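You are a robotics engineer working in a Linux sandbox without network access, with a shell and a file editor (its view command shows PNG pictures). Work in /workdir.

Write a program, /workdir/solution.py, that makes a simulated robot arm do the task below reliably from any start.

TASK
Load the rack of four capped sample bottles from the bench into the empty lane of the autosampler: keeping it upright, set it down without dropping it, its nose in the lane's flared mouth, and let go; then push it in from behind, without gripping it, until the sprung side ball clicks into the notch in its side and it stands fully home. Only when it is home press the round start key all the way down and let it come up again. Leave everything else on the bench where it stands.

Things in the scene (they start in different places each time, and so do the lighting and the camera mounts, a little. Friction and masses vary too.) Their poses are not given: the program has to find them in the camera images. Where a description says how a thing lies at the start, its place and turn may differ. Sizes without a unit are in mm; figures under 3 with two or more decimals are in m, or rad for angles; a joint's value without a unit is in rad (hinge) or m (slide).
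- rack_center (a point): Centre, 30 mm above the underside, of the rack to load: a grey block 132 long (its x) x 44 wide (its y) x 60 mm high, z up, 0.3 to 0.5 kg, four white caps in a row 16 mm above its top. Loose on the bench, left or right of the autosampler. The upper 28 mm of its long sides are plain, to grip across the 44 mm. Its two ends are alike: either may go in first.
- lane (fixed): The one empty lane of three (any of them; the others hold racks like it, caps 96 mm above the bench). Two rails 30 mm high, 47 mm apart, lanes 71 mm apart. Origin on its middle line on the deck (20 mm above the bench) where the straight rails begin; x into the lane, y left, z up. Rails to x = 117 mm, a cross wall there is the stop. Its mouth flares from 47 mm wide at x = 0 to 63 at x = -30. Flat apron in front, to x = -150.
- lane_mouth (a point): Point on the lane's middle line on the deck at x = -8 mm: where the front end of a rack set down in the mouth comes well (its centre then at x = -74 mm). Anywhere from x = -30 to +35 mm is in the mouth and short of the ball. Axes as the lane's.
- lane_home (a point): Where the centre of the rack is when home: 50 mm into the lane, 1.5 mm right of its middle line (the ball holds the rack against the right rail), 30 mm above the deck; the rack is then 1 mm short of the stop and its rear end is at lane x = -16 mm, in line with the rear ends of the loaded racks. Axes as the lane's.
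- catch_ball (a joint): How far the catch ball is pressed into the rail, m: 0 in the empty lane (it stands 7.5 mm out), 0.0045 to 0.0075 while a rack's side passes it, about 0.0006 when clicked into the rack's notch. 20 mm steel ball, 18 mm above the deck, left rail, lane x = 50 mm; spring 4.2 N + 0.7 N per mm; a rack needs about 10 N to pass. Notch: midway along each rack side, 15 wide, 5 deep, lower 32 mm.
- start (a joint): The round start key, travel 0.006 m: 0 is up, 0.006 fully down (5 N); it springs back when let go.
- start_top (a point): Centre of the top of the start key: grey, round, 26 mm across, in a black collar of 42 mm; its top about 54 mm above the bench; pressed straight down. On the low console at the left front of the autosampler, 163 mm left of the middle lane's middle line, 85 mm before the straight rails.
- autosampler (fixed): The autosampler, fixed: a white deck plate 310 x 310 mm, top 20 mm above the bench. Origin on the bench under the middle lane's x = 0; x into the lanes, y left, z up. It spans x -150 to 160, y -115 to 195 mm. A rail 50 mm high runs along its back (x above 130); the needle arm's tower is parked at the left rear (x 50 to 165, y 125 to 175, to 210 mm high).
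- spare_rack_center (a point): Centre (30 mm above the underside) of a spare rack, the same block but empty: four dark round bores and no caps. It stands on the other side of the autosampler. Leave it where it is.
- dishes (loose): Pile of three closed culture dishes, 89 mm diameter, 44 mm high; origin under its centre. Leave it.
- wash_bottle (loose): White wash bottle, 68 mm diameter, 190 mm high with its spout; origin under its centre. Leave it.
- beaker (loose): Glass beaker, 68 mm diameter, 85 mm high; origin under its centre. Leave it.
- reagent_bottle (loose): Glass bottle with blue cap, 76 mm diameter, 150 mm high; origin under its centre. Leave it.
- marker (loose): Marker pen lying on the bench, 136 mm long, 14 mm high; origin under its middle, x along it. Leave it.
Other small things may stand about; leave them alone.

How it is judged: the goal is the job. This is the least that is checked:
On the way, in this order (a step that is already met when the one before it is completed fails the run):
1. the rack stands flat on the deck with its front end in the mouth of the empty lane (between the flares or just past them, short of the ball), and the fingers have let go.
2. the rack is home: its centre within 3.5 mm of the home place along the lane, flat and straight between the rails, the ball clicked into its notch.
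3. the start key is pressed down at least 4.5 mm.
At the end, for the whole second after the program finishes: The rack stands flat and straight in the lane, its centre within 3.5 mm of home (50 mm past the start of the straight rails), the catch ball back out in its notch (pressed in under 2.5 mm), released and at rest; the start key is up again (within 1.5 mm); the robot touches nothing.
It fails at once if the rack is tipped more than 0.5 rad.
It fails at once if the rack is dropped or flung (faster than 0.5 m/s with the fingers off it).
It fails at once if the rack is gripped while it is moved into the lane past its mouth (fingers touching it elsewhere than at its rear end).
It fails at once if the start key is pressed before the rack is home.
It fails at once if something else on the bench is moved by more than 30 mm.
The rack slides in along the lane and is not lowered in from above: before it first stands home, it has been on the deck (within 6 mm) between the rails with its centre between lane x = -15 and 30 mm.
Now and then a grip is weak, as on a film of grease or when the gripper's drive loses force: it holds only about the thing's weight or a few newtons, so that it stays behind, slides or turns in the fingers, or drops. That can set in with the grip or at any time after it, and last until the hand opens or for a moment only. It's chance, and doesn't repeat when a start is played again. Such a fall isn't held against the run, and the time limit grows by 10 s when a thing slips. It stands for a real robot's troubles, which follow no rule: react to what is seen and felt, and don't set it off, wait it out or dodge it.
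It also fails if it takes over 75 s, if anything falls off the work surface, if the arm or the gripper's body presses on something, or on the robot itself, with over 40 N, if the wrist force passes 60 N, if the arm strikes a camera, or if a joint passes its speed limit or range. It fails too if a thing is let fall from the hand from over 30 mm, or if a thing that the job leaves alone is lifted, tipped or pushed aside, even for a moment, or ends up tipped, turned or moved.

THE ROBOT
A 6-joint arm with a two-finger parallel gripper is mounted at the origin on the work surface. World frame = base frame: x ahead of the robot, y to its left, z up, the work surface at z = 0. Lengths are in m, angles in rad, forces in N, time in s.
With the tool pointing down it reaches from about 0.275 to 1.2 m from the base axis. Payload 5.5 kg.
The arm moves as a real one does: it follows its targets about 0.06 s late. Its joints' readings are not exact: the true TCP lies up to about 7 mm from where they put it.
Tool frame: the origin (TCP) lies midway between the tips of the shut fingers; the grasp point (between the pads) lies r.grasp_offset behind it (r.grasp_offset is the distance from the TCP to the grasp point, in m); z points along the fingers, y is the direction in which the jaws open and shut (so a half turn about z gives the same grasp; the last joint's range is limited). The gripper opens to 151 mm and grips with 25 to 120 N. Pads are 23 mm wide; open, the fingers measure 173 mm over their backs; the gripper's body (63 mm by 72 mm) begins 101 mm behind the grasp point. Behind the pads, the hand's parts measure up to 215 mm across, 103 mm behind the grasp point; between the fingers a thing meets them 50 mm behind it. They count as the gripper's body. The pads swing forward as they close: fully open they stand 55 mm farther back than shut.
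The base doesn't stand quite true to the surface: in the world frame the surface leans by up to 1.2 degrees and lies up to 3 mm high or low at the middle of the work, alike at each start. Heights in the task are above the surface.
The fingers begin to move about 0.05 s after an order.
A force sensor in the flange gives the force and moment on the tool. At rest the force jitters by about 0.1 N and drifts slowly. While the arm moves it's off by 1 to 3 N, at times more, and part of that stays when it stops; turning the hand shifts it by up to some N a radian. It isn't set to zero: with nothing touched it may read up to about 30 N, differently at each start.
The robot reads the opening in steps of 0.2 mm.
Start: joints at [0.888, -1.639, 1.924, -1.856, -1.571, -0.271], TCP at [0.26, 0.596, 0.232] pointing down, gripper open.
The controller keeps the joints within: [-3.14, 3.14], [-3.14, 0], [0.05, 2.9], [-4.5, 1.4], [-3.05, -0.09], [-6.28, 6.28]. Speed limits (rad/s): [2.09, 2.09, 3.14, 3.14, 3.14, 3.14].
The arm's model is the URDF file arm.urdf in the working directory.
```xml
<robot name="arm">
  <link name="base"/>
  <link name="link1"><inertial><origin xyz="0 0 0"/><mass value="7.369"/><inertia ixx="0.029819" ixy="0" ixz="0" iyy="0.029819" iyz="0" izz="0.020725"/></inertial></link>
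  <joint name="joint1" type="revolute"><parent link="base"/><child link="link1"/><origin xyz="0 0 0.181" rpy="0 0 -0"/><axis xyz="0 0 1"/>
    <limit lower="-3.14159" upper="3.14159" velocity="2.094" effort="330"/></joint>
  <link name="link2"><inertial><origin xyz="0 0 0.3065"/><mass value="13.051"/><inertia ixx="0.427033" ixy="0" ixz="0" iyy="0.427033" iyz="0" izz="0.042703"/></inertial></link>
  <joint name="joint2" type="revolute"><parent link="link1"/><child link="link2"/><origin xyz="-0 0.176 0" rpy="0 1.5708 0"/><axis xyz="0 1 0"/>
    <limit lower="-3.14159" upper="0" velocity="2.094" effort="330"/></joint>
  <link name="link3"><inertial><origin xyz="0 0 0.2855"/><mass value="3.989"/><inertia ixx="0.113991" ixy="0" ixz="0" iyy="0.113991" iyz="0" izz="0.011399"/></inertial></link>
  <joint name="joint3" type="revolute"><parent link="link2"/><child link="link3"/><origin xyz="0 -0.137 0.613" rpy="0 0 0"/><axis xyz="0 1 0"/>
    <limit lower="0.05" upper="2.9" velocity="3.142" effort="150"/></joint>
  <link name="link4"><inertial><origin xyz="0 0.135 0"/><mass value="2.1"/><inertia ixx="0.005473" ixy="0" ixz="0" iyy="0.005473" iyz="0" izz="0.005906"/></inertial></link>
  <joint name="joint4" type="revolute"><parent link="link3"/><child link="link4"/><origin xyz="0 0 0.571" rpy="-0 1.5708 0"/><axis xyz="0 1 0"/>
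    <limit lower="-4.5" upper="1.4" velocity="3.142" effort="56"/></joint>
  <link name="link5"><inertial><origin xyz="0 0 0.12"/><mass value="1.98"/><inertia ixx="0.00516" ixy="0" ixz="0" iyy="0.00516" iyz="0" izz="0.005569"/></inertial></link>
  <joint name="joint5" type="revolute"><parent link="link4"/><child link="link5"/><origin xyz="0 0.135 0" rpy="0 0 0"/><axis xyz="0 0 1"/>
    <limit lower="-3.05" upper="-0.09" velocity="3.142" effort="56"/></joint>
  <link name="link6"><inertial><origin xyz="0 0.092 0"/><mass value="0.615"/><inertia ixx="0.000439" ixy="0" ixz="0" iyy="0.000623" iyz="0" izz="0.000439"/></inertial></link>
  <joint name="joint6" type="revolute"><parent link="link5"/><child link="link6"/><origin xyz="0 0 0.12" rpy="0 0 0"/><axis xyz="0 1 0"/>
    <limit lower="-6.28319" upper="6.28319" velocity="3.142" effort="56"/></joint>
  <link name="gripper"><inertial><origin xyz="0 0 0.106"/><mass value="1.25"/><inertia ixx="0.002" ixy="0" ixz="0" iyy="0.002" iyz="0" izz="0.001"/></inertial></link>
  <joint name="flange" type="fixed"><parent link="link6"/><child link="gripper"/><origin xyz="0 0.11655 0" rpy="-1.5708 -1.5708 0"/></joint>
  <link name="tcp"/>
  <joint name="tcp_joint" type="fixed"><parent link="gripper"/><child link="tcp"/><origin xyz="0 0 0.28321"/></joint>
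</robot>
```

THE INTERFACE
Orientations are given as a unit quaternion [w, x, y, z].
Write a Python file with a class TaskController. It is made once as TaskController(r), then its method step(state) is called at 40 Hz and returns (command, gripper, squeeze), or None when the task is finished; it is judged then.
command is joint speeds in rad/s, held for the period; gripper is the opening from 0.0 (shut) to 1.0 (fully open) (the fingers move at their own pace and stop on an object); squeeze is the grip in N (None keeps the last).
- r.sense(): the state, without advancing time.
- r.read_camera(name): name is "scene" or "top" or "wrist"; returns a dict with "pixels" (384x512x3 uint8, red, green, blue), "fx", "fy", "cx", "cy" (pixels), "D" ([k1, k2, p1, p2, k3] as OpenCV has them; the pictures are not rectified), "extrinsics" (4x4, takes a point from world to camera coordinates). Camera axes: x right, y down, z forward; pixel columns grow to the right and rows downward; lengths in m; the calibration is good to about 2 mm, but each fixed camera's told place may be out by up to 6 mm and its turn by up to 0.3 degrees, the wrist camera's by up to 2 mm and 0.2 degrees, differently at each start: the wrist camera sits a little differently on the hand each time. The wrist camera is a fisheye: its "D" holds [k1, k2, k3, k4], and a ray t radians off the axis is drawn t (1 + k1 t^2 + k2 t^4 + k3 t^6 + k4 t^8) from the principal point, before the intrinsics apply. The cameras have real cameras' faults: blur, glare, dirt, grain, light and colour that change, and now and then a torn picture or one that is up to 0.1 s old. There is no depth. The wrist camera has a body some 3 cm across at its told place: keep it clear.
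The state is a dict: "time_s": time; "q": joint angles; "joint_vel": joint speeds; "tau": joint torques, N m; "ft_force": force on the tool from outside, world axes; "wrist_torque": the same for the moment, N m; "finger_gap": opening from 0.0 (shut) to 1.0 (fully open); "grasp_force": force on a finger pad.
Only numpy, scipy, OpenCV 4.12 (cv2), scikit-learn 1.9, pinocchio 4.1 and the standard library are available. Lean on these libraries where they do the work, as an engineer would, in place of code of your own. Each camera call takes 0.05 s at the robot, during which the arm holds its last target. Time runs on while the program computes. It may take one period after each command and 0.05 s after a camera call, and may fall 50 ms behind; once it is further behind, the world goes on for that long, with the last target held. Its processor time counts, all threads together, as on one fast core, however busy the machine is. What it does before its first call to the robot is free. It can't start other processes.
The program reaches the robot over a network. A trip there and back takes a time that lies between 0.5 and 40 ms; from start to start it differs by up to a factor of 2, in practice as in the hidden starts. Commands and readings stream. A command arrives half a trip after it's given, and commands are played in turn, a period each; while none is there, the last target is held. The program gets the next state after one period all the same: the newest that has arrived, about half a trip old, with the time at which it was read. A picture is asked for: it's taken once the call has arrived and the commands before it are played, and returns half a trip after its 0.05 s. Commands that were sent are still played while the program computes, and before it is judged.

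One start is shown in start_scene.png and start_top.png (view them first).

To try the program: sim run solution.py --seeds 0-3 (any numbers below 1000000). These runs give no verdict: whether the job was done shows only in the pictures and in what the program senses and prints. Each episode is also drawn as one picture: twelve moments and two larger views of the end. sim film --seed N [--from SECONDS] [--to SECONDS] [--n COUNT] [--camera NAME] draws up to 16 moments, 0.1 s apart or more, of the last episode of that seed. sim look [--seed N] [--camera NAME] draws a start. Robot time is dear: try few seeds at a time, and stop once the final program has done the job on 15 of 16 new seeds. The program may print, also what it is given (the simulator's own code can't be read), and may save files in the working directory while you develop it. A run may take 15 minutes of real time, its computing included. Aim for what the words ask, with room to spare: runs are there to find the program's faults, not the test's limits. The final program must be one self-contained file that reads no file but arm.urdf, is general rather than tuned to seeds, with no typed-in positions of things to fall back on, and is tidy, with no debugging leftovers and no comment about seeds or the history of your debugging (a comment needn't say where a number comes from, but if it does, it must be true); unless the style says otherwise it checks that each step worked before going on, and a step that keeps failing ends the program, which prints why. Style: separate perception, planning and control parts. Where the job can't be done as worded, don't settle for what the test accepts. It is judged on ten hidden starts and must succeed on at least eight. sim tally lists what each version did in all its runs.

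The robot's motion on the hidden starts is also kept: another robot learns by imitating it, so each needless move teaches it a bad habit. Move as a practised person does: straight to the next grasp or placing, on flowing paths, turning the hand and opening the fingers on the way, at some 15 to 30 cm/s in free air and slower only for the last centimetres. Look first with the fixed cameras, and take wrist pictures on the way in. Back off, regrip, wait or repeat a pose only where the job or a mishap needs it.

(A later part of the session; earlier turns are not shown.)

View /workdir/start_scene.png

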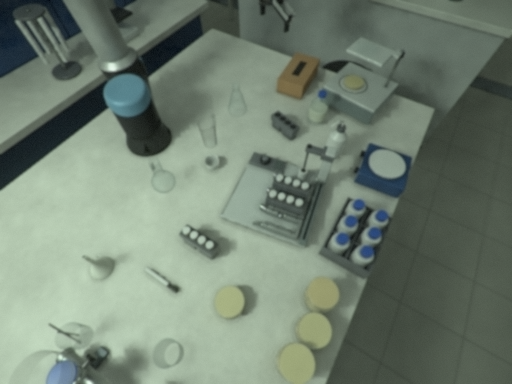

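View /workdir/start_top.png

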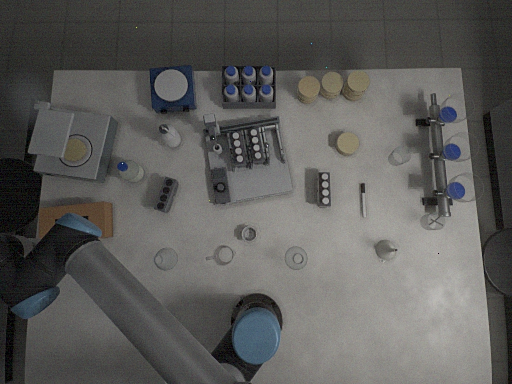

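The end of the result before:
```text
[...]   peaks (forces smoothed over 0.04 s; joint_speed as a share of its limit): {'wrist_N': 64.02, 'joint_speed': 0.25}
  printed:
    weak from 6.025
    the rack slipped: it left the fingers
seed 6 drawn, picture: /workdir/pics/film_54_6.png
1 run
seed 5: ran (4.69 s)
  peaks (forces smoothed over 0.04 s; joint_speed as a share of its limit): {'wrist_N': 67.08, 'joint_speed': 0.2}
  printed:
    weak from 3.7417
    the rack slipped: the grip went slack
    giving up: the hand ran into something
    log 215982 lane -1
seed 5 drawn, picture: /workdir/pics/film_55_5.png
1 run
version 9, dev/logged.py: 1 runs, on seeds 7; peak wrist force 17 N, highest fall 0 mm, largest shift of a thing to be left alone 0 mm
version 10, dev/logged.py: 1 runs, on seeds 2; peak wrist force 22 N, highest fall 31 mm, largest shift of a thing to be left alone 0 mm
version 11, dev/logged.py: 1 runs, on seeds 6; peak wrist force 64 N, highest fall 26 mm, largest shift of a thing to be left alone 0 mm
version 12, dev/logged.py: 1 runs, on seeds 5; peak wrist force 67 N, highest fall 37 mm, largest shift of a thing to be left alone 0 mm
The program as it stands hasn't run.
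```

```bash
cd /workdir; python3 dev/an.py 215982 132 200; python3 dev/an.py 785219 175 260 | cut -c1-150; python3 dev/an.py 188953 | head -32; sim film --seed 5 --from 3.8 --to 4.7 --n 9 --camera wrist;  sim film --seed 6 --from 5.9 --to 6.43 --n 6 --camera wrist
```

```text
0 0.00 reach/finish/wait [-389.2  650.7  220.7   71.2   -0.    -0. ] gap 151.1
68 1.86 reach/aim_at_rack/sight/wait [-200.6  503.1  152.2    8.6   -0.    -0. ] gap 60.1
      fit 3 4 [-194.8  502.8  -19.8    6.9   -0.4    0. ] [   5.7   -1.2 -172.    -1.8   -0.4    0. ] 0.96 0.060
75 2.08 load/fetch/grasp/finish/wait [-198.7  503.3  118.4    8.1   -0.2    0. ] gap 60.1
      fit 4 4 [-195.5  502.6  -20.     6.7   -0.3    0. ] [   2.6   -1.2 -138.4   -1.4   -0.2   -0. ] 0.97 0.060
105 2.89 load/fetch/grasp/until [-196.   502.3   12.3    6.7   -0.3   -0. ] gap 60.1
112 3.07 load/fetch/lift/wait [-195.7  502.6   10.     6.7   -0.3    0. ] gap 42.9
125 3.39 load/fetch/carry/finish/wait [-196.4  502.    25.1    6.7   -0.2   -0. ] gap 42.9
      fit 5 4 [-196.7  500.9  -14.3    6.5    0.1   -0. ] [ -0.6  -1.1 -30.6  -0.2   0.3  -0. ] 0.95 0.048
140 3.82 load/let_down/until [-183.3  472.4   81.1    5.8   -0.3    0. ] gap 43.9
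152 4.12 load/let_down/finish/wait [-171.4  443.3   84.     4.8   -0.3    0. ] gap 44.0
174 4.67  [-171.4  443.5   54.8    4.8   -0.3   -0. ] gap 44.2
132 3.617 [-195.2  499.7   55.5] [-192.2  494.    68.4] [ 1.4  1.2 -4.7] 42.9 42.1 load/fetch/carry/finish/wait
133 3.642 [-194.4  498.2   60. ] [-190.9  490.7   71.8] [ 2.6  1.9 -4.4] 42.9 42.1 load/fetch/carry/finish/wait
134 3.667 [-193.4  496.2   64.3] [-189.3  486.9   74.8] [ 2.6  2.1 -4.2] 42.9 42.1 load/fetch/carry/finish/wait
135 3.692 [-192.3  493.6   68.1] [-187.6  482.6   77.4] [ 3.1  2.7 -3. ] 42.9 42.1 load/fetch/carry/finish/wait
136 3.717 [-190.9  490.5   71.6] [-185.6  477.8   79.5] [ 3.4  2.6 -3.3] 42.9 42.1 load/fetch/carry/finish/wait
137 3.742 [-189.2  486.7   74.7] [-183.4  472.5   81.1] [ 3.9  1.  -3.1] 42.9 42.1 load/fetch/carry/finish/wait
138 3.767 [-187.4  482.4   77.3] [-181.2  467.    82.3] [ 3.8  0.3 -2.5] 42.9 42.1 load/fetch/carry/finish/wait
139 3.792 [-185.4  477.6   79.4] [-178.8  461.2   83.2] [ 4.   0.  -3.1] 42.9 42.1 load/fetch/carry/finish/wait
140 3.817 [-183.3  472.4   81.1] [-176.7  456.2   83.7] [ 3.2  0.2 -3.8] 43.9 7.8 load/let_down/until
141 3.842 [-181.   466.9   82.3] [-175.   452.    83.9] [ 3.5 -1.6 -3.5] 44.0 3.3 load/let_down/until
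142 3.867 [-178.8  461.5   83.2] [-173.6  448.6   83.9] [ 5.4 -1.8 -2.5] 44.0 1.2 load/let_down/until
143 3.892 [-176.8  456.6   83.7] [-172.6  446.1   84. ] [ 5.5 -2.3 -3.9] 44.0 1.8 load/let_down/until
144 3.917 [-175.1  452.3   84. ] [-171.9  444.4   84. ] [ 4.6 -3.8 -2.1] 44.0 0.5 load/let_down/until
145 3.942 [-173.7  448.9   84. ] [-171.6  443.5   84. ] [ 3.8 -3.6 -0.8] 44.0 1.0 load/let_down/until
146 3.967 [-172.7  446.3   84. ] [-171.6  443.5   84. ] [ 4.7 -2.9  0.5] 44.0 0.0 load/let_down/until
147 3.992 [-171.9  444.6   84.1] [-171.6  443.5   84. ] [ 4.8 -3.   0.4] 44.0 0.0 load/let_down/until
148 4.017 [-171.6  443.7   84. ] [-171.6  443.5   84. ] [ 4.8 -2.  -0. ] 44.0 0.0 load/let_down/until
149 4.042 [-171.4  443.4   84. ] [-171.6  443.5   84. ] [ 4.4 -1.7  0.7] 44.0 0.0 load/let_down/until
150 4.067 [-171.4  443.3   84. ] [-171.6  443.5   84. ] [ 3.8 -0.9  0.4] 44.0 0.0 load/let_down/until
151 4.092 [-171.4  443.3   84. ] [-171.6  443.5   84. ] [ 3.7 -0.9 -0. ] 44.0 0.0 load/let_down/until
152 4.117 [-171.4  443.3   84. ] [-171.6  443.5   84. ] [ 3.6 -0.6  0.2] 44.0 0.0 load/let_down/finish/wait
153 4.142 [-171.5  443.4   84. ] [-171.6  443.5   83.9] [ 3.5 -0.7 -0.1] 44.0 0.0 load/let_down/finish/wait
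154 4.167 [-171.5  443.4   84. ] [-171.6  443.5   83.8] [ 3.5 -0.7  0.2] 44.0 0.0 load/let_down/finish/wait
155 4.192 [-171.5  443.5   84. ] [-171.6  443.5   83.5] [ 3.5 -0.7  0.4] 44.0 0.0 load/let_down/finish/wait
156 4.217 [-171.5  443.5   83.9] [-171.6  443.5   83. ] [ 3.7 -0.9  0.5] 44.0 0.0 load/let_down/finish/wait
157 4.242 [-171.5  443.5   83.7] [-171.6  443.5   82.4] [ 4.  -0.6  0.6] 44.0 0.0 load/let_down/finish/wait
158 4.267 [-171.5  443.5   83.5] [-171.6  443.5   81.5] [ 3.6 -0.5  0.6] 44.0 0.0 load/let_down/finish/wait
159 4.292 [-171.5  443.6   83. ] [-171.6  443.5   80.4] [ 3.3 -0.9  0.9] 44.0 0.0 load/let_down/finish/wait
160 4.317 [-171.4  443.6   82.4] [-171.6  443.5   79.1] [ 3.3 -1.   1. ] 44.0 0.0 load/let_down/finish/wait
161 4.342 [-171.4  443.6   81.5] [-171.6  443.5   77.5] [ 4.  -0.5  2.1] 44.0 0.0 load/let_down/finish/wait
162 4.367 [-171.4  443.6   80.5] [-171.6  443.5   75.7] [ 4.4 -0.7  1.4] 44.0 0.0 load/let_down/finish/wait
163 4.392 [-171.4  443.6   79.1] [-171.6  443.5   73.7] [ 3.9 -0.9  1.8] 44.0 0.0 load/let_down/finish/wait
164 4.417 [-171.4  443.6   77.6] [-171.6  443.5   71.6] [ 4.3 -0.3  1.5] 44.0 0.0 load/let_down/finish/wait
165 4.442 [-171.4  443.6   75.8] [-171.6  443.5   69.3] [4.  0.2 1.5] 44.0 0.0 load/let_down/finish/wait
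166 4.467 [-171.4  443.6   73.8] [-171.6  443.5   66.9] [2.8 0.7 1.2] 44.0 0.0 load/let_down/finish/wait
167 4.492 [-171.4  443.6   71.6] [-171.6  443.5   64.4] [ 3.1 -0.3  1.3] 44.0 0.0 load/let_down/finish/wait
168 4.517 [-171.4  443.6   69.3] [-171.6  443.5   62. ] [ 3.  -0.6  0.8] 44.0 0.0 load/let_down/finish/wait
169 4.542 [-171.4  443.6   66.9] [-171.6  443.5   59.5] [ 2.7 -1.4  0.4] 44.0 0.0 load/let_down/finish/wait
170 4.567 [-171.5  443.6   64.5] [-171.6  443.5   57.1] [ 3.6 -0.4  0.6] 44.0 0.0 load/let_down/finish/wait
171 4.592 [-171.5  443.6   62. ] [-171.6  443.5   54.7] [ 4.1 -1.6  0.3] 44.0 0.0 load/let_down/finish/wait
172 4.617 [-171.5  443.5   59.5] [-171.6  443.5   52.4] [4.1 0.1 0.1] 44.0 0.0 load/let_down/finish/wait
173 4.642 [-171.5  443.5   57. ] [-171.6  443.5   50.2] [ 4.3 -0.  -0.2] 44.0 0.0 load/let_down/finish/wait
174 4.667 [-171.4  443.5   54.8] [-171.6  443.5   50.2] [-29.6 -17.2 108.7] 44.2 59.9 
0 0.00 reach/finish/wait [-402.7  660.2  220.7   76.1    0.7    1.1] gap 151.1
76 2.06 reach/aim_at_rack/sight/wait [-141.5  361.3  148.6    2.1    1.3   -0.4] gap 60.1
      fit 3 4 [-149.7  354.1  -19.4    3.2    1.1   -0.3] [  -4.7   -5.9 -166.7    1.2   -0.2   -0. ] 0.95 0.056
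83 2.29 load/fetch/grasp/finish/wait [-143.5  359.2  115.7    2.5    1.1   -0.3] gap 60.1
      fit 4 4 [-149.4  354.2  -18.5    3.     0.9   -0.3] [  -3.5   -3.9 -134.3    0.5   -0.3   -0. ] 0.96 0.036
112 3.07 load/fetch/grasp/until [-149.3  354.3   13.9    3.     0.9   -0.3] gap 60.1
119 3.24 load/fetch/lift/wait [-149.   354.4   11.4    3.     0.9   -0.3] gap 42.9
132 3.57 load/fetch/carry/finish/wait [-149.4  354.2   26.7    3.     1.    -0.4] gap 42.8
      fit 5 4 [-147.5  353.    -3.     3.    -0.6   -0.4] [  2.4  -1.1 -29.6  -0.1  -1.5  -0. ] 0.98 0.056
209 5.55 load/fetch/set_down/sight/wait [-82.    1.5  80.2   0.1   2.8  -0.4] gap 44.0
      fit 6 4 None None 0.44 0.084
      fit 6 8 [  0.7  67.6 -16.2   0.2   0.6  -0.9] None 0.99 0.064
      fit 7 4 None None 0.61 0.088
      fit 7 8 [  0.   69.8 -18.8   0.1   0.3  -0.3] None 1.00 0.072
223 6.01 load/fetch/set_down/finish/wait [-77.1  -0.3  69.9   0.2   2.   -0.5] gap 44.0
      fit 8 4 None None 0.43 0.072
      fit 8 8 [  0.2  70.8 -19.8  -0.    0.1   0.1] None 1.00 0.060
231 6.26 load/fetch/set_down/land/feel/until [-77.9   0.3  64.3   0.1   1.7  -0.2] gap 44.0
329 8.71 load/fetch/set_down/land/release/until [-78.7   0.4  20.6   0.1   1.6   0.1] gap 44.0
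334 8.83 load/get_behind/finish/wait [-78.9   0.5  20.6   0.1   1.6   0.1] gap 54.4
366 9.63 load/get_behind/wait [-168.2   -0.9   22.4   -0.    -7.7   -1. ] gap 60.1
371 9.76 load/stands_in_mouth/wait [-169.1   -1.    21.7   -0.    -7.7   -1.2] gap 49.7
      fit 9 4 None None 0.37 0.096
      fit 10 4 None None 0.41 0.100
      fit 11 4 None None 0.34 0.092
383 10.22 load/find_again/search/finish/wait [-169.3   -1.    16.3   -0.    -7.7   -1.1] gap 0.0
      fit 12 4 None None 0.45 0.092
431 11.47 load/find_again/finish/wait [-166.2   -0.2  144.6   -0.1    0.8   -0.4] gap 60.1
      fit 13 4 [-121.8   69.6    2.8   -3.5   -1.1    0.1] [  46.3   70.7 -140.7   -3.4   -1.8    0.6] 0.99 0.052
456 12.15 load/find_again/aim_at_rack/sight/wait [-130.9   54.5  112.    -2.7   -0.5    0. ] gap 60.1
      fit 14 4 [-119.6   69.     4.5   -2.5   -1.2    0.1] [   8.9   13.9 -106.9    0.2   -0.6    0.1] 0.96 0.060
463 12.38 load/fetch/grasp/finish/wait [-120.5   68.2  104.8   -2.7   -1.1    0.1] gap 60.1
      fit 15 4 [-120.7   69.7    5.8   -2.9   -1.     0.1] [ -2.1   1.2 -98.9  -0.1   0.   -0. ] 1.00 0.060
492 13.16 load/fetch/grasp/until [-121.5   69.7   38.3   -2.9   -1.     0.1] gap 60.1
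499 13.33 load/fetch/lift/wait [-121.2   69.6   35.8   -2.9   -1.     0.1] gap 42.8
512 13.66 load/fetch/carry/finish/wait [-121.6   70.    51.7   -2.9   -0.9    0.2] gap 42.4
      fit 16 4 [-122.4   69.    16.    -2.9   -0.4    0.2] [ -1.3  -1.1 -35.6  -0.    0.6  -0. ] 1.00 0.056
541 14.44 load/fetch/set_down/sight/wait [-85.1   0.7  83.6   0.   -0.5   0.1] gap 42.4
      fit 17 4 [-85.6  -0.3  48.4   0.   -0.2   0.1] [ -0.8  -1.1 -35.2  -0.    0.3  -0. ] 0.97 0.044
      fit 17 8 [  1.1  67.  -16.1   0.1   0.5  -1. ] None 0.99 0.064
      fit 18 4 [-75.9  -1.2  44.9   0.   -0.1  -0.3] [ -0.4  -1.  -35.   -0.1   0.1  -0. ] 0.97 0.044
      fit 18 8 [  0.   69.4 -18.5   0.1   0.4  -0.4] None 1.00 0.060
555 14.90 load/fetch/set_down/finish/wait [-75.4  -0.6  75.    0.1   0.3  -0.7] gap 42.4
      fit 19 4 [-75.8  -2.1  40.2   0.2   0.3  -0.7] [ -0.2  -1.1 -34.9   0.    0.   -0. ] 1.00 0.032
      fit 19 8 [  0.6  70.4 -19.6   0.   -0.   -0.1] None 1.00 0.064
572 15.38 load/fetch/set_down/land/feel/until [-76.4   0.5  51.7   0.    0.1  -0.1] gap 42.4
581 15.60 load/fetch/set_down/land/release/until [-76.5   0.6  41.   -0.    0.   -0. ] gap 42.4
586 15.72 load/get_behind/finish/wait [-76.2   0.5  41.1  -0.   -0.   -0. ] gap 52.7
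618 16.52 load/get_behind/wait [-167.4   -1.2   43.     0.    -7.8   -1.1] gap 60.1
623 16.65 push_home/finish/wait [-168.3   -1.3   42.7    0.    -7.8   -1.3] gap 49.7
      fit 20 4 [-78.8  -0.2   1.4  -0.1   0.4  -0.1] [ 83.1   2.2 -53.    0.1   8.3   1.2] 1.00 0.056
634 16.98 push_home/until [-168.7   -1.4   25.5    0.    -7.8   -1.2] gap 0.3
704 18.73 push_home/feel/until [-37.6  -1.5  16.2   0.   -8.6  -0.1] gap 0.0
731 19.40 push_home/back_off [-25.8  -1.4  16.3   0.   -8.6  -0.1] gap 0.0
739 19.60 press_key/finish/wait [-28.4  -1.4  16.5   0.   -8.6  -0.1] gap 0.0
      fit 21 8 [ -0.  71. -20.   0.  -0.   0.] None 1.00 0.076
      fit 21 4 [49.9 -2.   0.1  0.1  0.2 -0. ] [ 75.4  -0.6 -28.    0.    8.9   0.1] 1.00 0.056
811 21.46 press_key/feel/until [-85.  234.   43.7   0.   -0.    0. ] gap 0.0
841 22.21 press_key/back_off [-85.  233.9  29.4   0.   -0.   -0. ] gap 0.0
849 22.41 press_key/finish/wait [-85.1 233.9  32.1  -0.    0.   -0. ] gap 0.0
870 22.93  [-84.7 234.   79.3   0.   -0.    0. ] gap 0.0
175 4.700 [-110.2  157.2   85.4] [-109.9  139.4   85.8] [-1.4 -2.1 -2.9] 42.8 42.1 load/fetch/carry/finish/wait
176 4.725 [-110.2  151.2   85.4] [-109.9  133.5   85.9] [-1.  -1.2 -3.5] 42.8 42.1 load/fetch/carry/finish/wait
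177 4.750 [-110.2  145.2   85.5] [-109.9  127.5   85.9] [-1.3 -1.3 -3.9] 42.8 42.1 load/fetch/carry/finish/wait
178 4.775 [-110.2  139.2   85.5] [-109.9  121.5   85.9] [-0.3 -1.  -4.5] 42.8 42.1 load/fetch/carry/finish/wait
179 4.800 [-110.2  133.3   85.6] [-109.9  115.5   86. ] [-1.4 -0.3 -4.7] 42.8 42.1 load/fetch/carry/finish/wait
180 4.825 [-110.2  127.3   85.6] [-109.9  109.5   86. ] [-1.9  0.1 -4.6] 42.8 42.1 load/fetch/carry/finish/wait
181 4.850 [-110.2  121.3   85.7] [-109.9  103.5   86.1] [-1.8 -0.2 -4.9] 42.8 42.1 load/fetch/carry/finish/wait
182 4.875 [-110.2  115.3   85.7] [-109.8   97.5   86.1] [-0.8 -1.5 -3.6] 42.8 42.1 load/fetch/carry/finish/wait
183 4.900 [-110.2  109.3   85.7] [-109.8   91.6   86.2] [-2.  -1.7 -4.2] 43.9 7.2 load/fetch/carry/finish/wait
184 4.925 [-110.2  103.4   85.8] [-109.8   85.6   86.2] [-3.2 -2.1 -3.2] 44.0 1.2 load/fetch/carry/finish/wait
185 4.950 [-110.1   97.4   85.9] [-109.8   79.6   86.2] [-2.  -1.2 -1.7] 44.0 0.4 load/fetch/carry/finish/wait
186 4.975 [-110.    91.4   86. ] [-109.8   73.6   86.3] [-2.6 -1.9 -2.1] 44.0 0.2 load/fetch/carry/finish/wait
187 5.000 [-109.9   85.3   86.1] [-109.8   67.6   86.3] [-2.8 -1.9 -3.1] 44.0 0.1 load/fetch/carry/finish/wait
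188 5.025 [-109.9   79.4   86.2] [-109.8   61.6   86.4] [-2.1 -1.7 -1. ] 44.0 0.0 load/fetch/carry/finish/wait
189 5.050 [-109.8   73.4   86.3] [-109.8   55.6   86.4] [-3.  -1.4 -0.6] 44.0 0.0 load/fetch/carry/finish/wait
190 5.075 [-109.8   67.4   86.3] [-109.8   49.7   86.5] [-1.3 -1.1 -1.2] 44.0 0.0 load/fetch/carry/finish/wait
191 5.100 [-109.8   61.4   86.4] [-109.8   43.7   86.5] [-1.2 -2.5 -1.9] 44.0 0.0 load/fetch/carry/finish/wait
192 5.125 [-109.8   55.4   86.4] [-109.8   37.8   86.5] [-1.6 -2.6 -0.7] 44.0 0.0 load/fetch/carry/finish/wait
193 5.150 [-109.8   49.4   86.5] [-109.8   32.2   86.6] [-2.5 -2.6 -0.6] 44.0 0.0 load/fetch/carry/finish/wait
194 5.175 [-109.8   43.5   86.5] [-109.6   26.9   86.6] [-2.  -2.5 -0.9] 44.0 0.0 load/fetch/carry/finish/wait
195 5.200 [-109.7   37.7   86.6] [-109.2   22.    86.5] [-1.9 -2.2 -1.6] 44.0 0.0 load/fetch/carry/finish/wait
196 5.225 [-109.7   32.1   86.6] [-108.5   17.6   86.4] [-1.9 -2.2 -0.9] 44.0 0.0 load/fetch/carry/finish/wait
197 5.250 [-109.4   26.9   86.6] [-107.3   13.7   86.1] [-1.8 -1.9  0.2] 44.0 0.0 load/fetch/carry/finish/wait
198 5.275 [-109.    22.    86.4] [-105.6   10.4   85.7] [-2.4 -2.3  0.6] 44.0 0.0 load/fetch/carry/finish/wait
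199 5.300 [-108.2   17.6   86.3] [-103.4    7.7   85.2] [-3.7 -2.7 -0.7] 44.0 0.0 load/fetch/carry/finish/wait
200 5.325 [-106.9   13.8   86. ] [-100.8    5.6   84.6] [-2.9 -2.7 -0.1] 44.0 0.0 load/fetch/carry/finish/wait
201 5.350 [-105.2   10.5   85.7] [-97.9   4.   83.9] [-3.9 -2.8 -0. ] 44.0 0.0 load/fetch/carry/finish/wait
202 5.375 [-103.1    7.8   85.2] [-94.7   2.9  83.2] [-4.2 -2.3 -0.3] 44.0 0.0 load/fetch/carry/finish/wait
203 5.400 [-100.6    5.6   84.6] [-91.4   2.2  82.4] [-3.7 -1.9  0.5] 44.0 0.0 load/fetch/carry/finish/wait
204 5.425 [-97.7   4.   84. ] [-88.    1.9  81.6] [-3.5 -2.   0.3] 44.0 0.0 load/fetch/carry/finish/wait
205 5.450 [-94.5   2.9  83.3] [-84.9   1.8  80.8] [-2.9 -3.2 -0.2] 44.0 0.0 load/fetch/carry/finish/wait
206 5.475 [-91.2   2.2  82.5] [-81.9   1.7  80.1] [-2.  -3.  -0.2] 44.0 0.0 load/fetch/carry/finish/wait
207 5.500 [-88.    1.8  81.7] [-79.3   1.7  79.5] [-3.2 -2.5 -0.1] 44.0 0.0 load/fetch/carry/finish/wait
208 5.525 [-84.8   1.6  80.9] [-77.2   1.7  79. ] [-3.1 -1.9 -0.1] 44.0 0.0 load/fetch/carry/finish/wait
209 5.550 [-82.    1.5  80.2] [-75.5   1.7  78.6] [-1.8 -1.7  0.1] 44.0 0.0 load/fetch/set_down/sight/wait
210 5.625 [-77.2   1.6  79. ] [-74.4   1.7  78.2] [-2.7 -2.1  0.6] 44.0 0.0 load/fetch/set_down/sight/wait
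211 5.650 [-76.4   1.6  78.8] [-73.7   1.6  77.8] [-2.9 -1.1 -0. ] 44.0 0.0 load/fetch/set_down/sight/wait
212 5.675 [-75.4   1.7  78.5] [-73.6   1.4  77.3] [-1.3 -1.6 -0.1] 44.0 0.0 load/fetch/set_down/sight/wait
213 5.700 [-74.5   1.6  78.1] [-73.7   1.1  76.7] [-0.6 -1.4  0.6] 44.0 0.0 load/fetch/set_down/sight/wait
214 5.725 [-73.8   1.4  77.8] [-74.2   0.8  75.9] [-0.3 -1.7  1. ] 44.0 0.0 load/fetch/set_down/sight/wait
215 5.750 [-73.6   1.2  77.3] [-74.6   0.4  75.1] [-0.6 -2.   0.6] 44.0 0.0 load/fetch/set_down/sight/wait
216 5.775 [-73.6   0.9  76.7] [-75.1   0.1  74.2] [-0.9 -1.9  1.3] 44.0 0.0 load/fetch/set_down/sight/wait
217 5.858 [-74.7   0.5  75. ] [-75.7  -0.3  73.2] [-1.8 -1.7  0.3] 44.0 0.0 load/fetch/set_down/sight/wait
218 5.883 [-74.9   0.3  74.7] [-76.2  -0.4  72.1] [-0.7 -2.   1.3] 44.0 0.0 load/fetch/set_down/sight/wait
219 5.908 [-75.1  -0.   74.1] [-76.8  -0.5  70.9] [-1.  -1.8  1.6] 44.0 0.0 load/fetch/set_down/sight/wait
220 5.933 [-75.4  -0.3  73.3] [-77.2  -0.4  69.8] [-1.8 -2.5  0.5] 44.0 0.0 load/fetch/set_down/sight/wait
221 5.958 [-76.   -0.4  72.2] [-77.6  -0.2  68.9] [-2.4 -1.2  0.4] 44.0 0.0 load/fetch/set_down/sight/wait
222 5.983 [-76.6  -0.4  71.1] [-77.9   0.   68.2] [-1.8 -1.6  0.1] 44.0 0.0 load/fetch/set_down/sight/wait
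223 6.008 [-77.1  -0.3  69.9] [-78.    0.2  67.8] [-2.4 -1.7 -0.4] 44.0 0.0 load/fetch/set_down/finish/wait
224 6.083 [-78.2   0.1  68. ] [-78.1   0.2  67.5] [-2.4 -1.4 -0.3] 44.0 0.0 load/fetch/set_down/finish/wait
225 6.108 [-78.2   0.1  67.8] [-78.1   0.2  67.1] [-1.8 -1.4  0.3] 44.0 0.0 load/fetch/set_down/finish/wait
226 6.133 [-78.1   0.2  67.7] [-78.1   0.3  66.5] [-1.9 -1.7  0.5] 44.0 0.0 load/fetch/set_down/finish/wait
227 6.158 [-78.1   0.2  67.4] [-78.1   0.3  65.5] [-1.8 -1.3  0.8] 44.0 0.0 load/fetch/set_down/finish/wait
228 6.183 [-78.1   0.2  67. ] [-78.1   0.4  64.3] [-1.9 -1.1  0.9] 44.0 0.0 load/fetch/set_down/finish/wait
229 6.208 [-78.    0.2  66.4] [-78.2   0.5  62.8] [-1.8 -1.5  1.1] 44.0 0.0 load/fetch/set_down/finish/wait
230 6.233 [-78.    0.3  65.5] [-78.2   0.5  61.3] [-1.4 -1.7  1.2] 44.0 0.0 load/fetch/set_down/finish/wait
231 6.258 [-77.9   0.3  64.3] [-78.2   0.6  59.7] [-1.2 -2.7  1.2] 44.0 0.0 load/fetch/set_down/land/feel/until
232 6.283 [-77.9   0.4  62.9] [-78.3   0.7  58.2] [-1.7 -2.2  0.4] 44.0 0.0 load/fetch/set_down/land/feel/until
233 6.308 [-78.    0.5  61.3] [-78.3   0.7  57. ] [-1.6 -1.5 -0. ] 44.0 0.0 load/fetch/set_down/land/feel/until
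234 6.333 [-78.1   0.6  59.8] [-78.3   0.8  55.9] [-1.6 -1.3 -0.3] 44.0 0.0 load/fetch/set_down/land/feel/until
235 6.358 [-78.2   0.7  58.3] [-78.3   0.8  55. ] [-2.6 -1.3 -0.5] 44.0 0.0 load/fetch/set_down/land/feel/until
236 6.383 [-78.3   0.7  57.1] [-78.3   0.8  54.3] [-2.3 -1.5 -0.8] 44.0 0.0 load/fetch/set_down/land/feel/until
237 6.408 [-78.4   0.8  56. ] [-78.3   0.8  53.8] [-2.1 -1.8 -0.5] 44.0 0.0 load/fetch/set_down/land/feel/until
238 6.433 [-78.4   0.9  55. ] [-78.3   0.8  53.4] [-1.8 -1.6 -0.4] 44.0 0.0 load/fetch/set_down/land/feel/until
239 6.458 [-78.5   0.9  54.3] [-78.4   0.8  53. ] [-2.4 -1.5 -0.1] 44.0 0.0 load/fetch/set_down/land/feel/until
240 6.483 [-78.5   0.9  53.7] [-78.4   0.8  52.6] [-2.3 -1.4 -0. ] 44.0 0.0 load/fetch/set_down/land/feel/until
241 6.508 [-78.5   0.9  53.3] [-78.4   0.8  52.3] [-2.3 -2.   0.2] 44.0 0.0 load/fetch/set_down/land/feel/until
242 6.533 [-78.5   0.9  52.9] [-78.4   0.8  51.9] [-1.3 -2.   0.3] 44.0 0.0 load/fetch/set_down/land/feel/until
243 6.558 [-78.4   0.9  52.5] [-78.4   0.8  51.5] [-1.7 -1.9  0.1] 44.0 0.0 load/fetch/set_down/land/feel/until
244 6.583 [-78.4   0.8  52.2] [-78.4   0.8  51.1] [-1.7 -1.9  0. ] 44.0 0.0 load/fetch/set_down/land/feel/until
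245 6.608 [-78.4   0.8  51.8] [-78.4   0.8  50.8] [-2.2 -1.9 -0.3] 44.0 0.0 load/fetch/set_down/land/feel/until
246 6.633 [-78.4   0.8  51.5] [-78.4   0.8  50.4] [-2.4 -1.9  0.3] 44.0 0.0 load/fetch/set_down/land/feel/until
247 6.658 [-78.4   0.8  51.1] [-78.4   0.8  50. ] [-2.2 -2.   0.2] 44.0 0.0 load/fetch/set_down/land/feel/until
248 6.683 [-78.4   0.8  50.7] [-78.4   0.8  49.6] [-2.1 -1.5 -0.2] 44.0 0.0 load/fetch/set_down/land/feel/until
249 6.708 [-78.4   0.8  50.4] [-78.4   0.8  49.3] [-1.2 -1.6 -0.3] 44.0 0.0 load/fetch/set_down/land/feel/until
250 6.733 [-78.4   0.8  50. ] [-78.4   0.8  48.9] [-1.3 -1.4 -0.1] 44.0 0.0 load/fetch/set_down/land/feel/until
251 6.758 [-78.4   0.8  49.6] [-78.5   0.8  48.5] [-1.1 -1.4  0.1] 44.0 0.0 load/fetch/set_down/land/feel/until
252 6.783 [-78.4   0.8  49.2] [-78.5   0.8  48.1] [-1.3 -1.7  0. ] 44.0 0.0 load/fetch/set_down/land/feel/until
253 6.808 [-78.4   0.8  48.9] [-78.5   0.8  47.7] [-0.9 -1.4  0.7] 44.0 0.0 load/fetch/set_down/land/feel/until
254 6.833 [-78.5   0.8  48.5] [-78.5   0.8  47.4] [-1.4 -1.6  0.6] 44.0 0.0 load/fetch/set_down/land/feel/until
255 6.858 [-78.5   0.8  48.1] [-78.5   0.8  47. ] [-1.5 -1.4  0.7] 44.0 0.0 load/fetch/set_down/land/feel/until
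256 6.883 [-78.5   0.8  47.7] [-78.5   0.8  46.6] [-1.3 -1.4  0.8] 44.0 0.0 load/fetch/set_down/land/feel/until
257 6.908 [-78.5   0.8  47.4] [-78.5   0.8  46.2] [-2.1 -1.4  0.6] 44.0 0.0 load/fetch/set_down/land/feel/until
258 6.933 [-78.5   0.8  47. ] [-78.5   0.8  45.9] [-1.7 -1.5  0.7] 44.0 0.0 load/fetch/set_down/land/feel/until
259 6.958 [-78.5   0.8  46.6] [-78.5   0.8  45.5] [-1.8 -1.2  0.5] 44.0 0.0 load/fetch/set_down/land/feel/until
0 0.00 reach/finish/wait [-390.9  494.7  213.7   72.9   -0.     0.1] gap 151.1
158 4.11 reach/aim_at_rack/sight/wait [ -32.  -449.7  189.2   -8.8   26.4    0. ] gap 60.1
      fit 3 4 [ -27.1 -455.4  -21.8   -7.5   -0.2    0.1] [  99.    -5.  -186.5    1.5  -26.6   -0.6] 0.90 0.039
165 4.33 load/fetch/grasp/finish/wait [ -34.  -452.6  159.3   -8.2   26.9    0.1] gap 60.1
      fit 4 4 [ -27.5 -455.3  -21.5   -7.4   -0.     0.1] [  87.5   -1.6 -156.7    0.8  -26.9   -0.4] 1.00 0.052
206 5.42 load/fetch/grasp/until [ -37.3 -453.8   13.2   -7.3   27.     0.1] gap 60.1
213 5.59 load/fetch/lift/wait [ -37.1 -454.1   10.7   -7.3   26.9    0.1] gap 42.9
216 5.67 load/let_down/until [ -36.9 -454.1   10.9   -7.3   26.9    0.1] gap 43.9
228 5.97 load/let_down/land/feel/until [ -36.9 -454.1   14.7   -7.3   26.9    0.1] gap 44.2
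254 6.62 load/let_down/land/release/until [ -37.  -454.     5.8   -7.3   26.9    0.1] gap 44.2
259 6.74 load/fetch/grasp/finish/wait [ -37.  -454.1    5.8   -7.3   26.9    0.1] gap 54.4
      fit 5 4 [ -31.  -456.4  -21.9   -7.3   -0.1   -0.9] [ 18.1  -1.6 -21.8   0.  -27.   -1. ] 0.96 0.028
264 6.92 load/fetch/grasp/until [ -37.8 -454.2    6.7   -7.4   26.8   -0.2] gap 60.1
271 7.09 load/fetch/lift/wait [ -40.1 -454.7   10.6   -7.8   26.3   -1.1] gap 43.1
284 7.42 load/fetch/carry/finish/wait [ -40.6 -454.3   24.8   -7.8   26.4   -1. ] gap 42.9
      fit 6 4 [ -28.9 -456.8   -6.6   -7.2   -0.4   -0.9] [ 24.7  -0.5 -22.8   0.2 -26.7  -0.1] 1.00 0.044
379 9.84 load/fetch/set_down/sight/wait [-103.9   -2.3   78.6    0.9   26.8    0.1] gap 42.9
      fit 7 4 [-91.   -2.5  46.9   1.   -0.    0.1] [ 24.8  -0.5 -22.7   0.2 -26.9  -0.1] 1.00 0.028
      fit 7 8 [  1.3 -67.9 -19.1  -0.3   0.6   1.1] None 0.81 0.040
386 10.07 load/fetch/set_down/finish/wait [-93.5  -1.6  75.6   0.7  27.    0.3] gap 42.9
      fit 8 4 [-82.1  -1.6  43.4   0.6   0.1   0.2] [ 24.8  -0.3 -23.6   0.  -26.8  -0. ] 0.96 0.028
      fit 8 8 [  1.3 -70.6 -21.2  -0.2  -0.1   0.1] None 0.99 0.056
403 10.55 load/fetch/set_down/land/feel/until [-87.    1.3  47.9  -0.   27.    0.5] gap 42.9
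433 11.30 load/fetch/set_down/land/release/until [-87.3   0.8  28.9  -0.1  26.8   0.2] gap 42.9
438 11.43 load/get_behind/finish/wait [-87.2   0.8  28.9  -0.1  26.8   0.2] gap 53.3
479 12.45 load/get_behind/wait [-168.1    0.2   28.7   -0.2   -8.4    0.1] gap 60.1
484 12.57 push_home/finish/wait [-168.2    0.    28.5   -0.2   -8.7    0.1] gap 49.7
      fit 9 4 [-73.2   1.5  -3.2   0.   -0.5   0.1] [ 89.2   1.7 -45.7   0.2   8.1   0. ] 1.00 0.052
488 12.72 push_home/until [-167.8   -0.    24.5   -0.2   -8.7    0.1] gap 25.6
559 14.50 push_home/feel/until [-36.6  -0.6  14.9  -0.2  -8.7   0.1] gap 0.0
582 15.07 push_home/back_off [-26.4  -0.4  14.8  -0.2  -8.6   0.1] gap 0.0
590 15.28 press_key/finish/wait [-29.   -0.4  15.   -0.2  -8.7   0.2] gap 0.0
picture: /workdir/pics/part_1_5.png
picture: /workdir/pics/part_2_6.png
```

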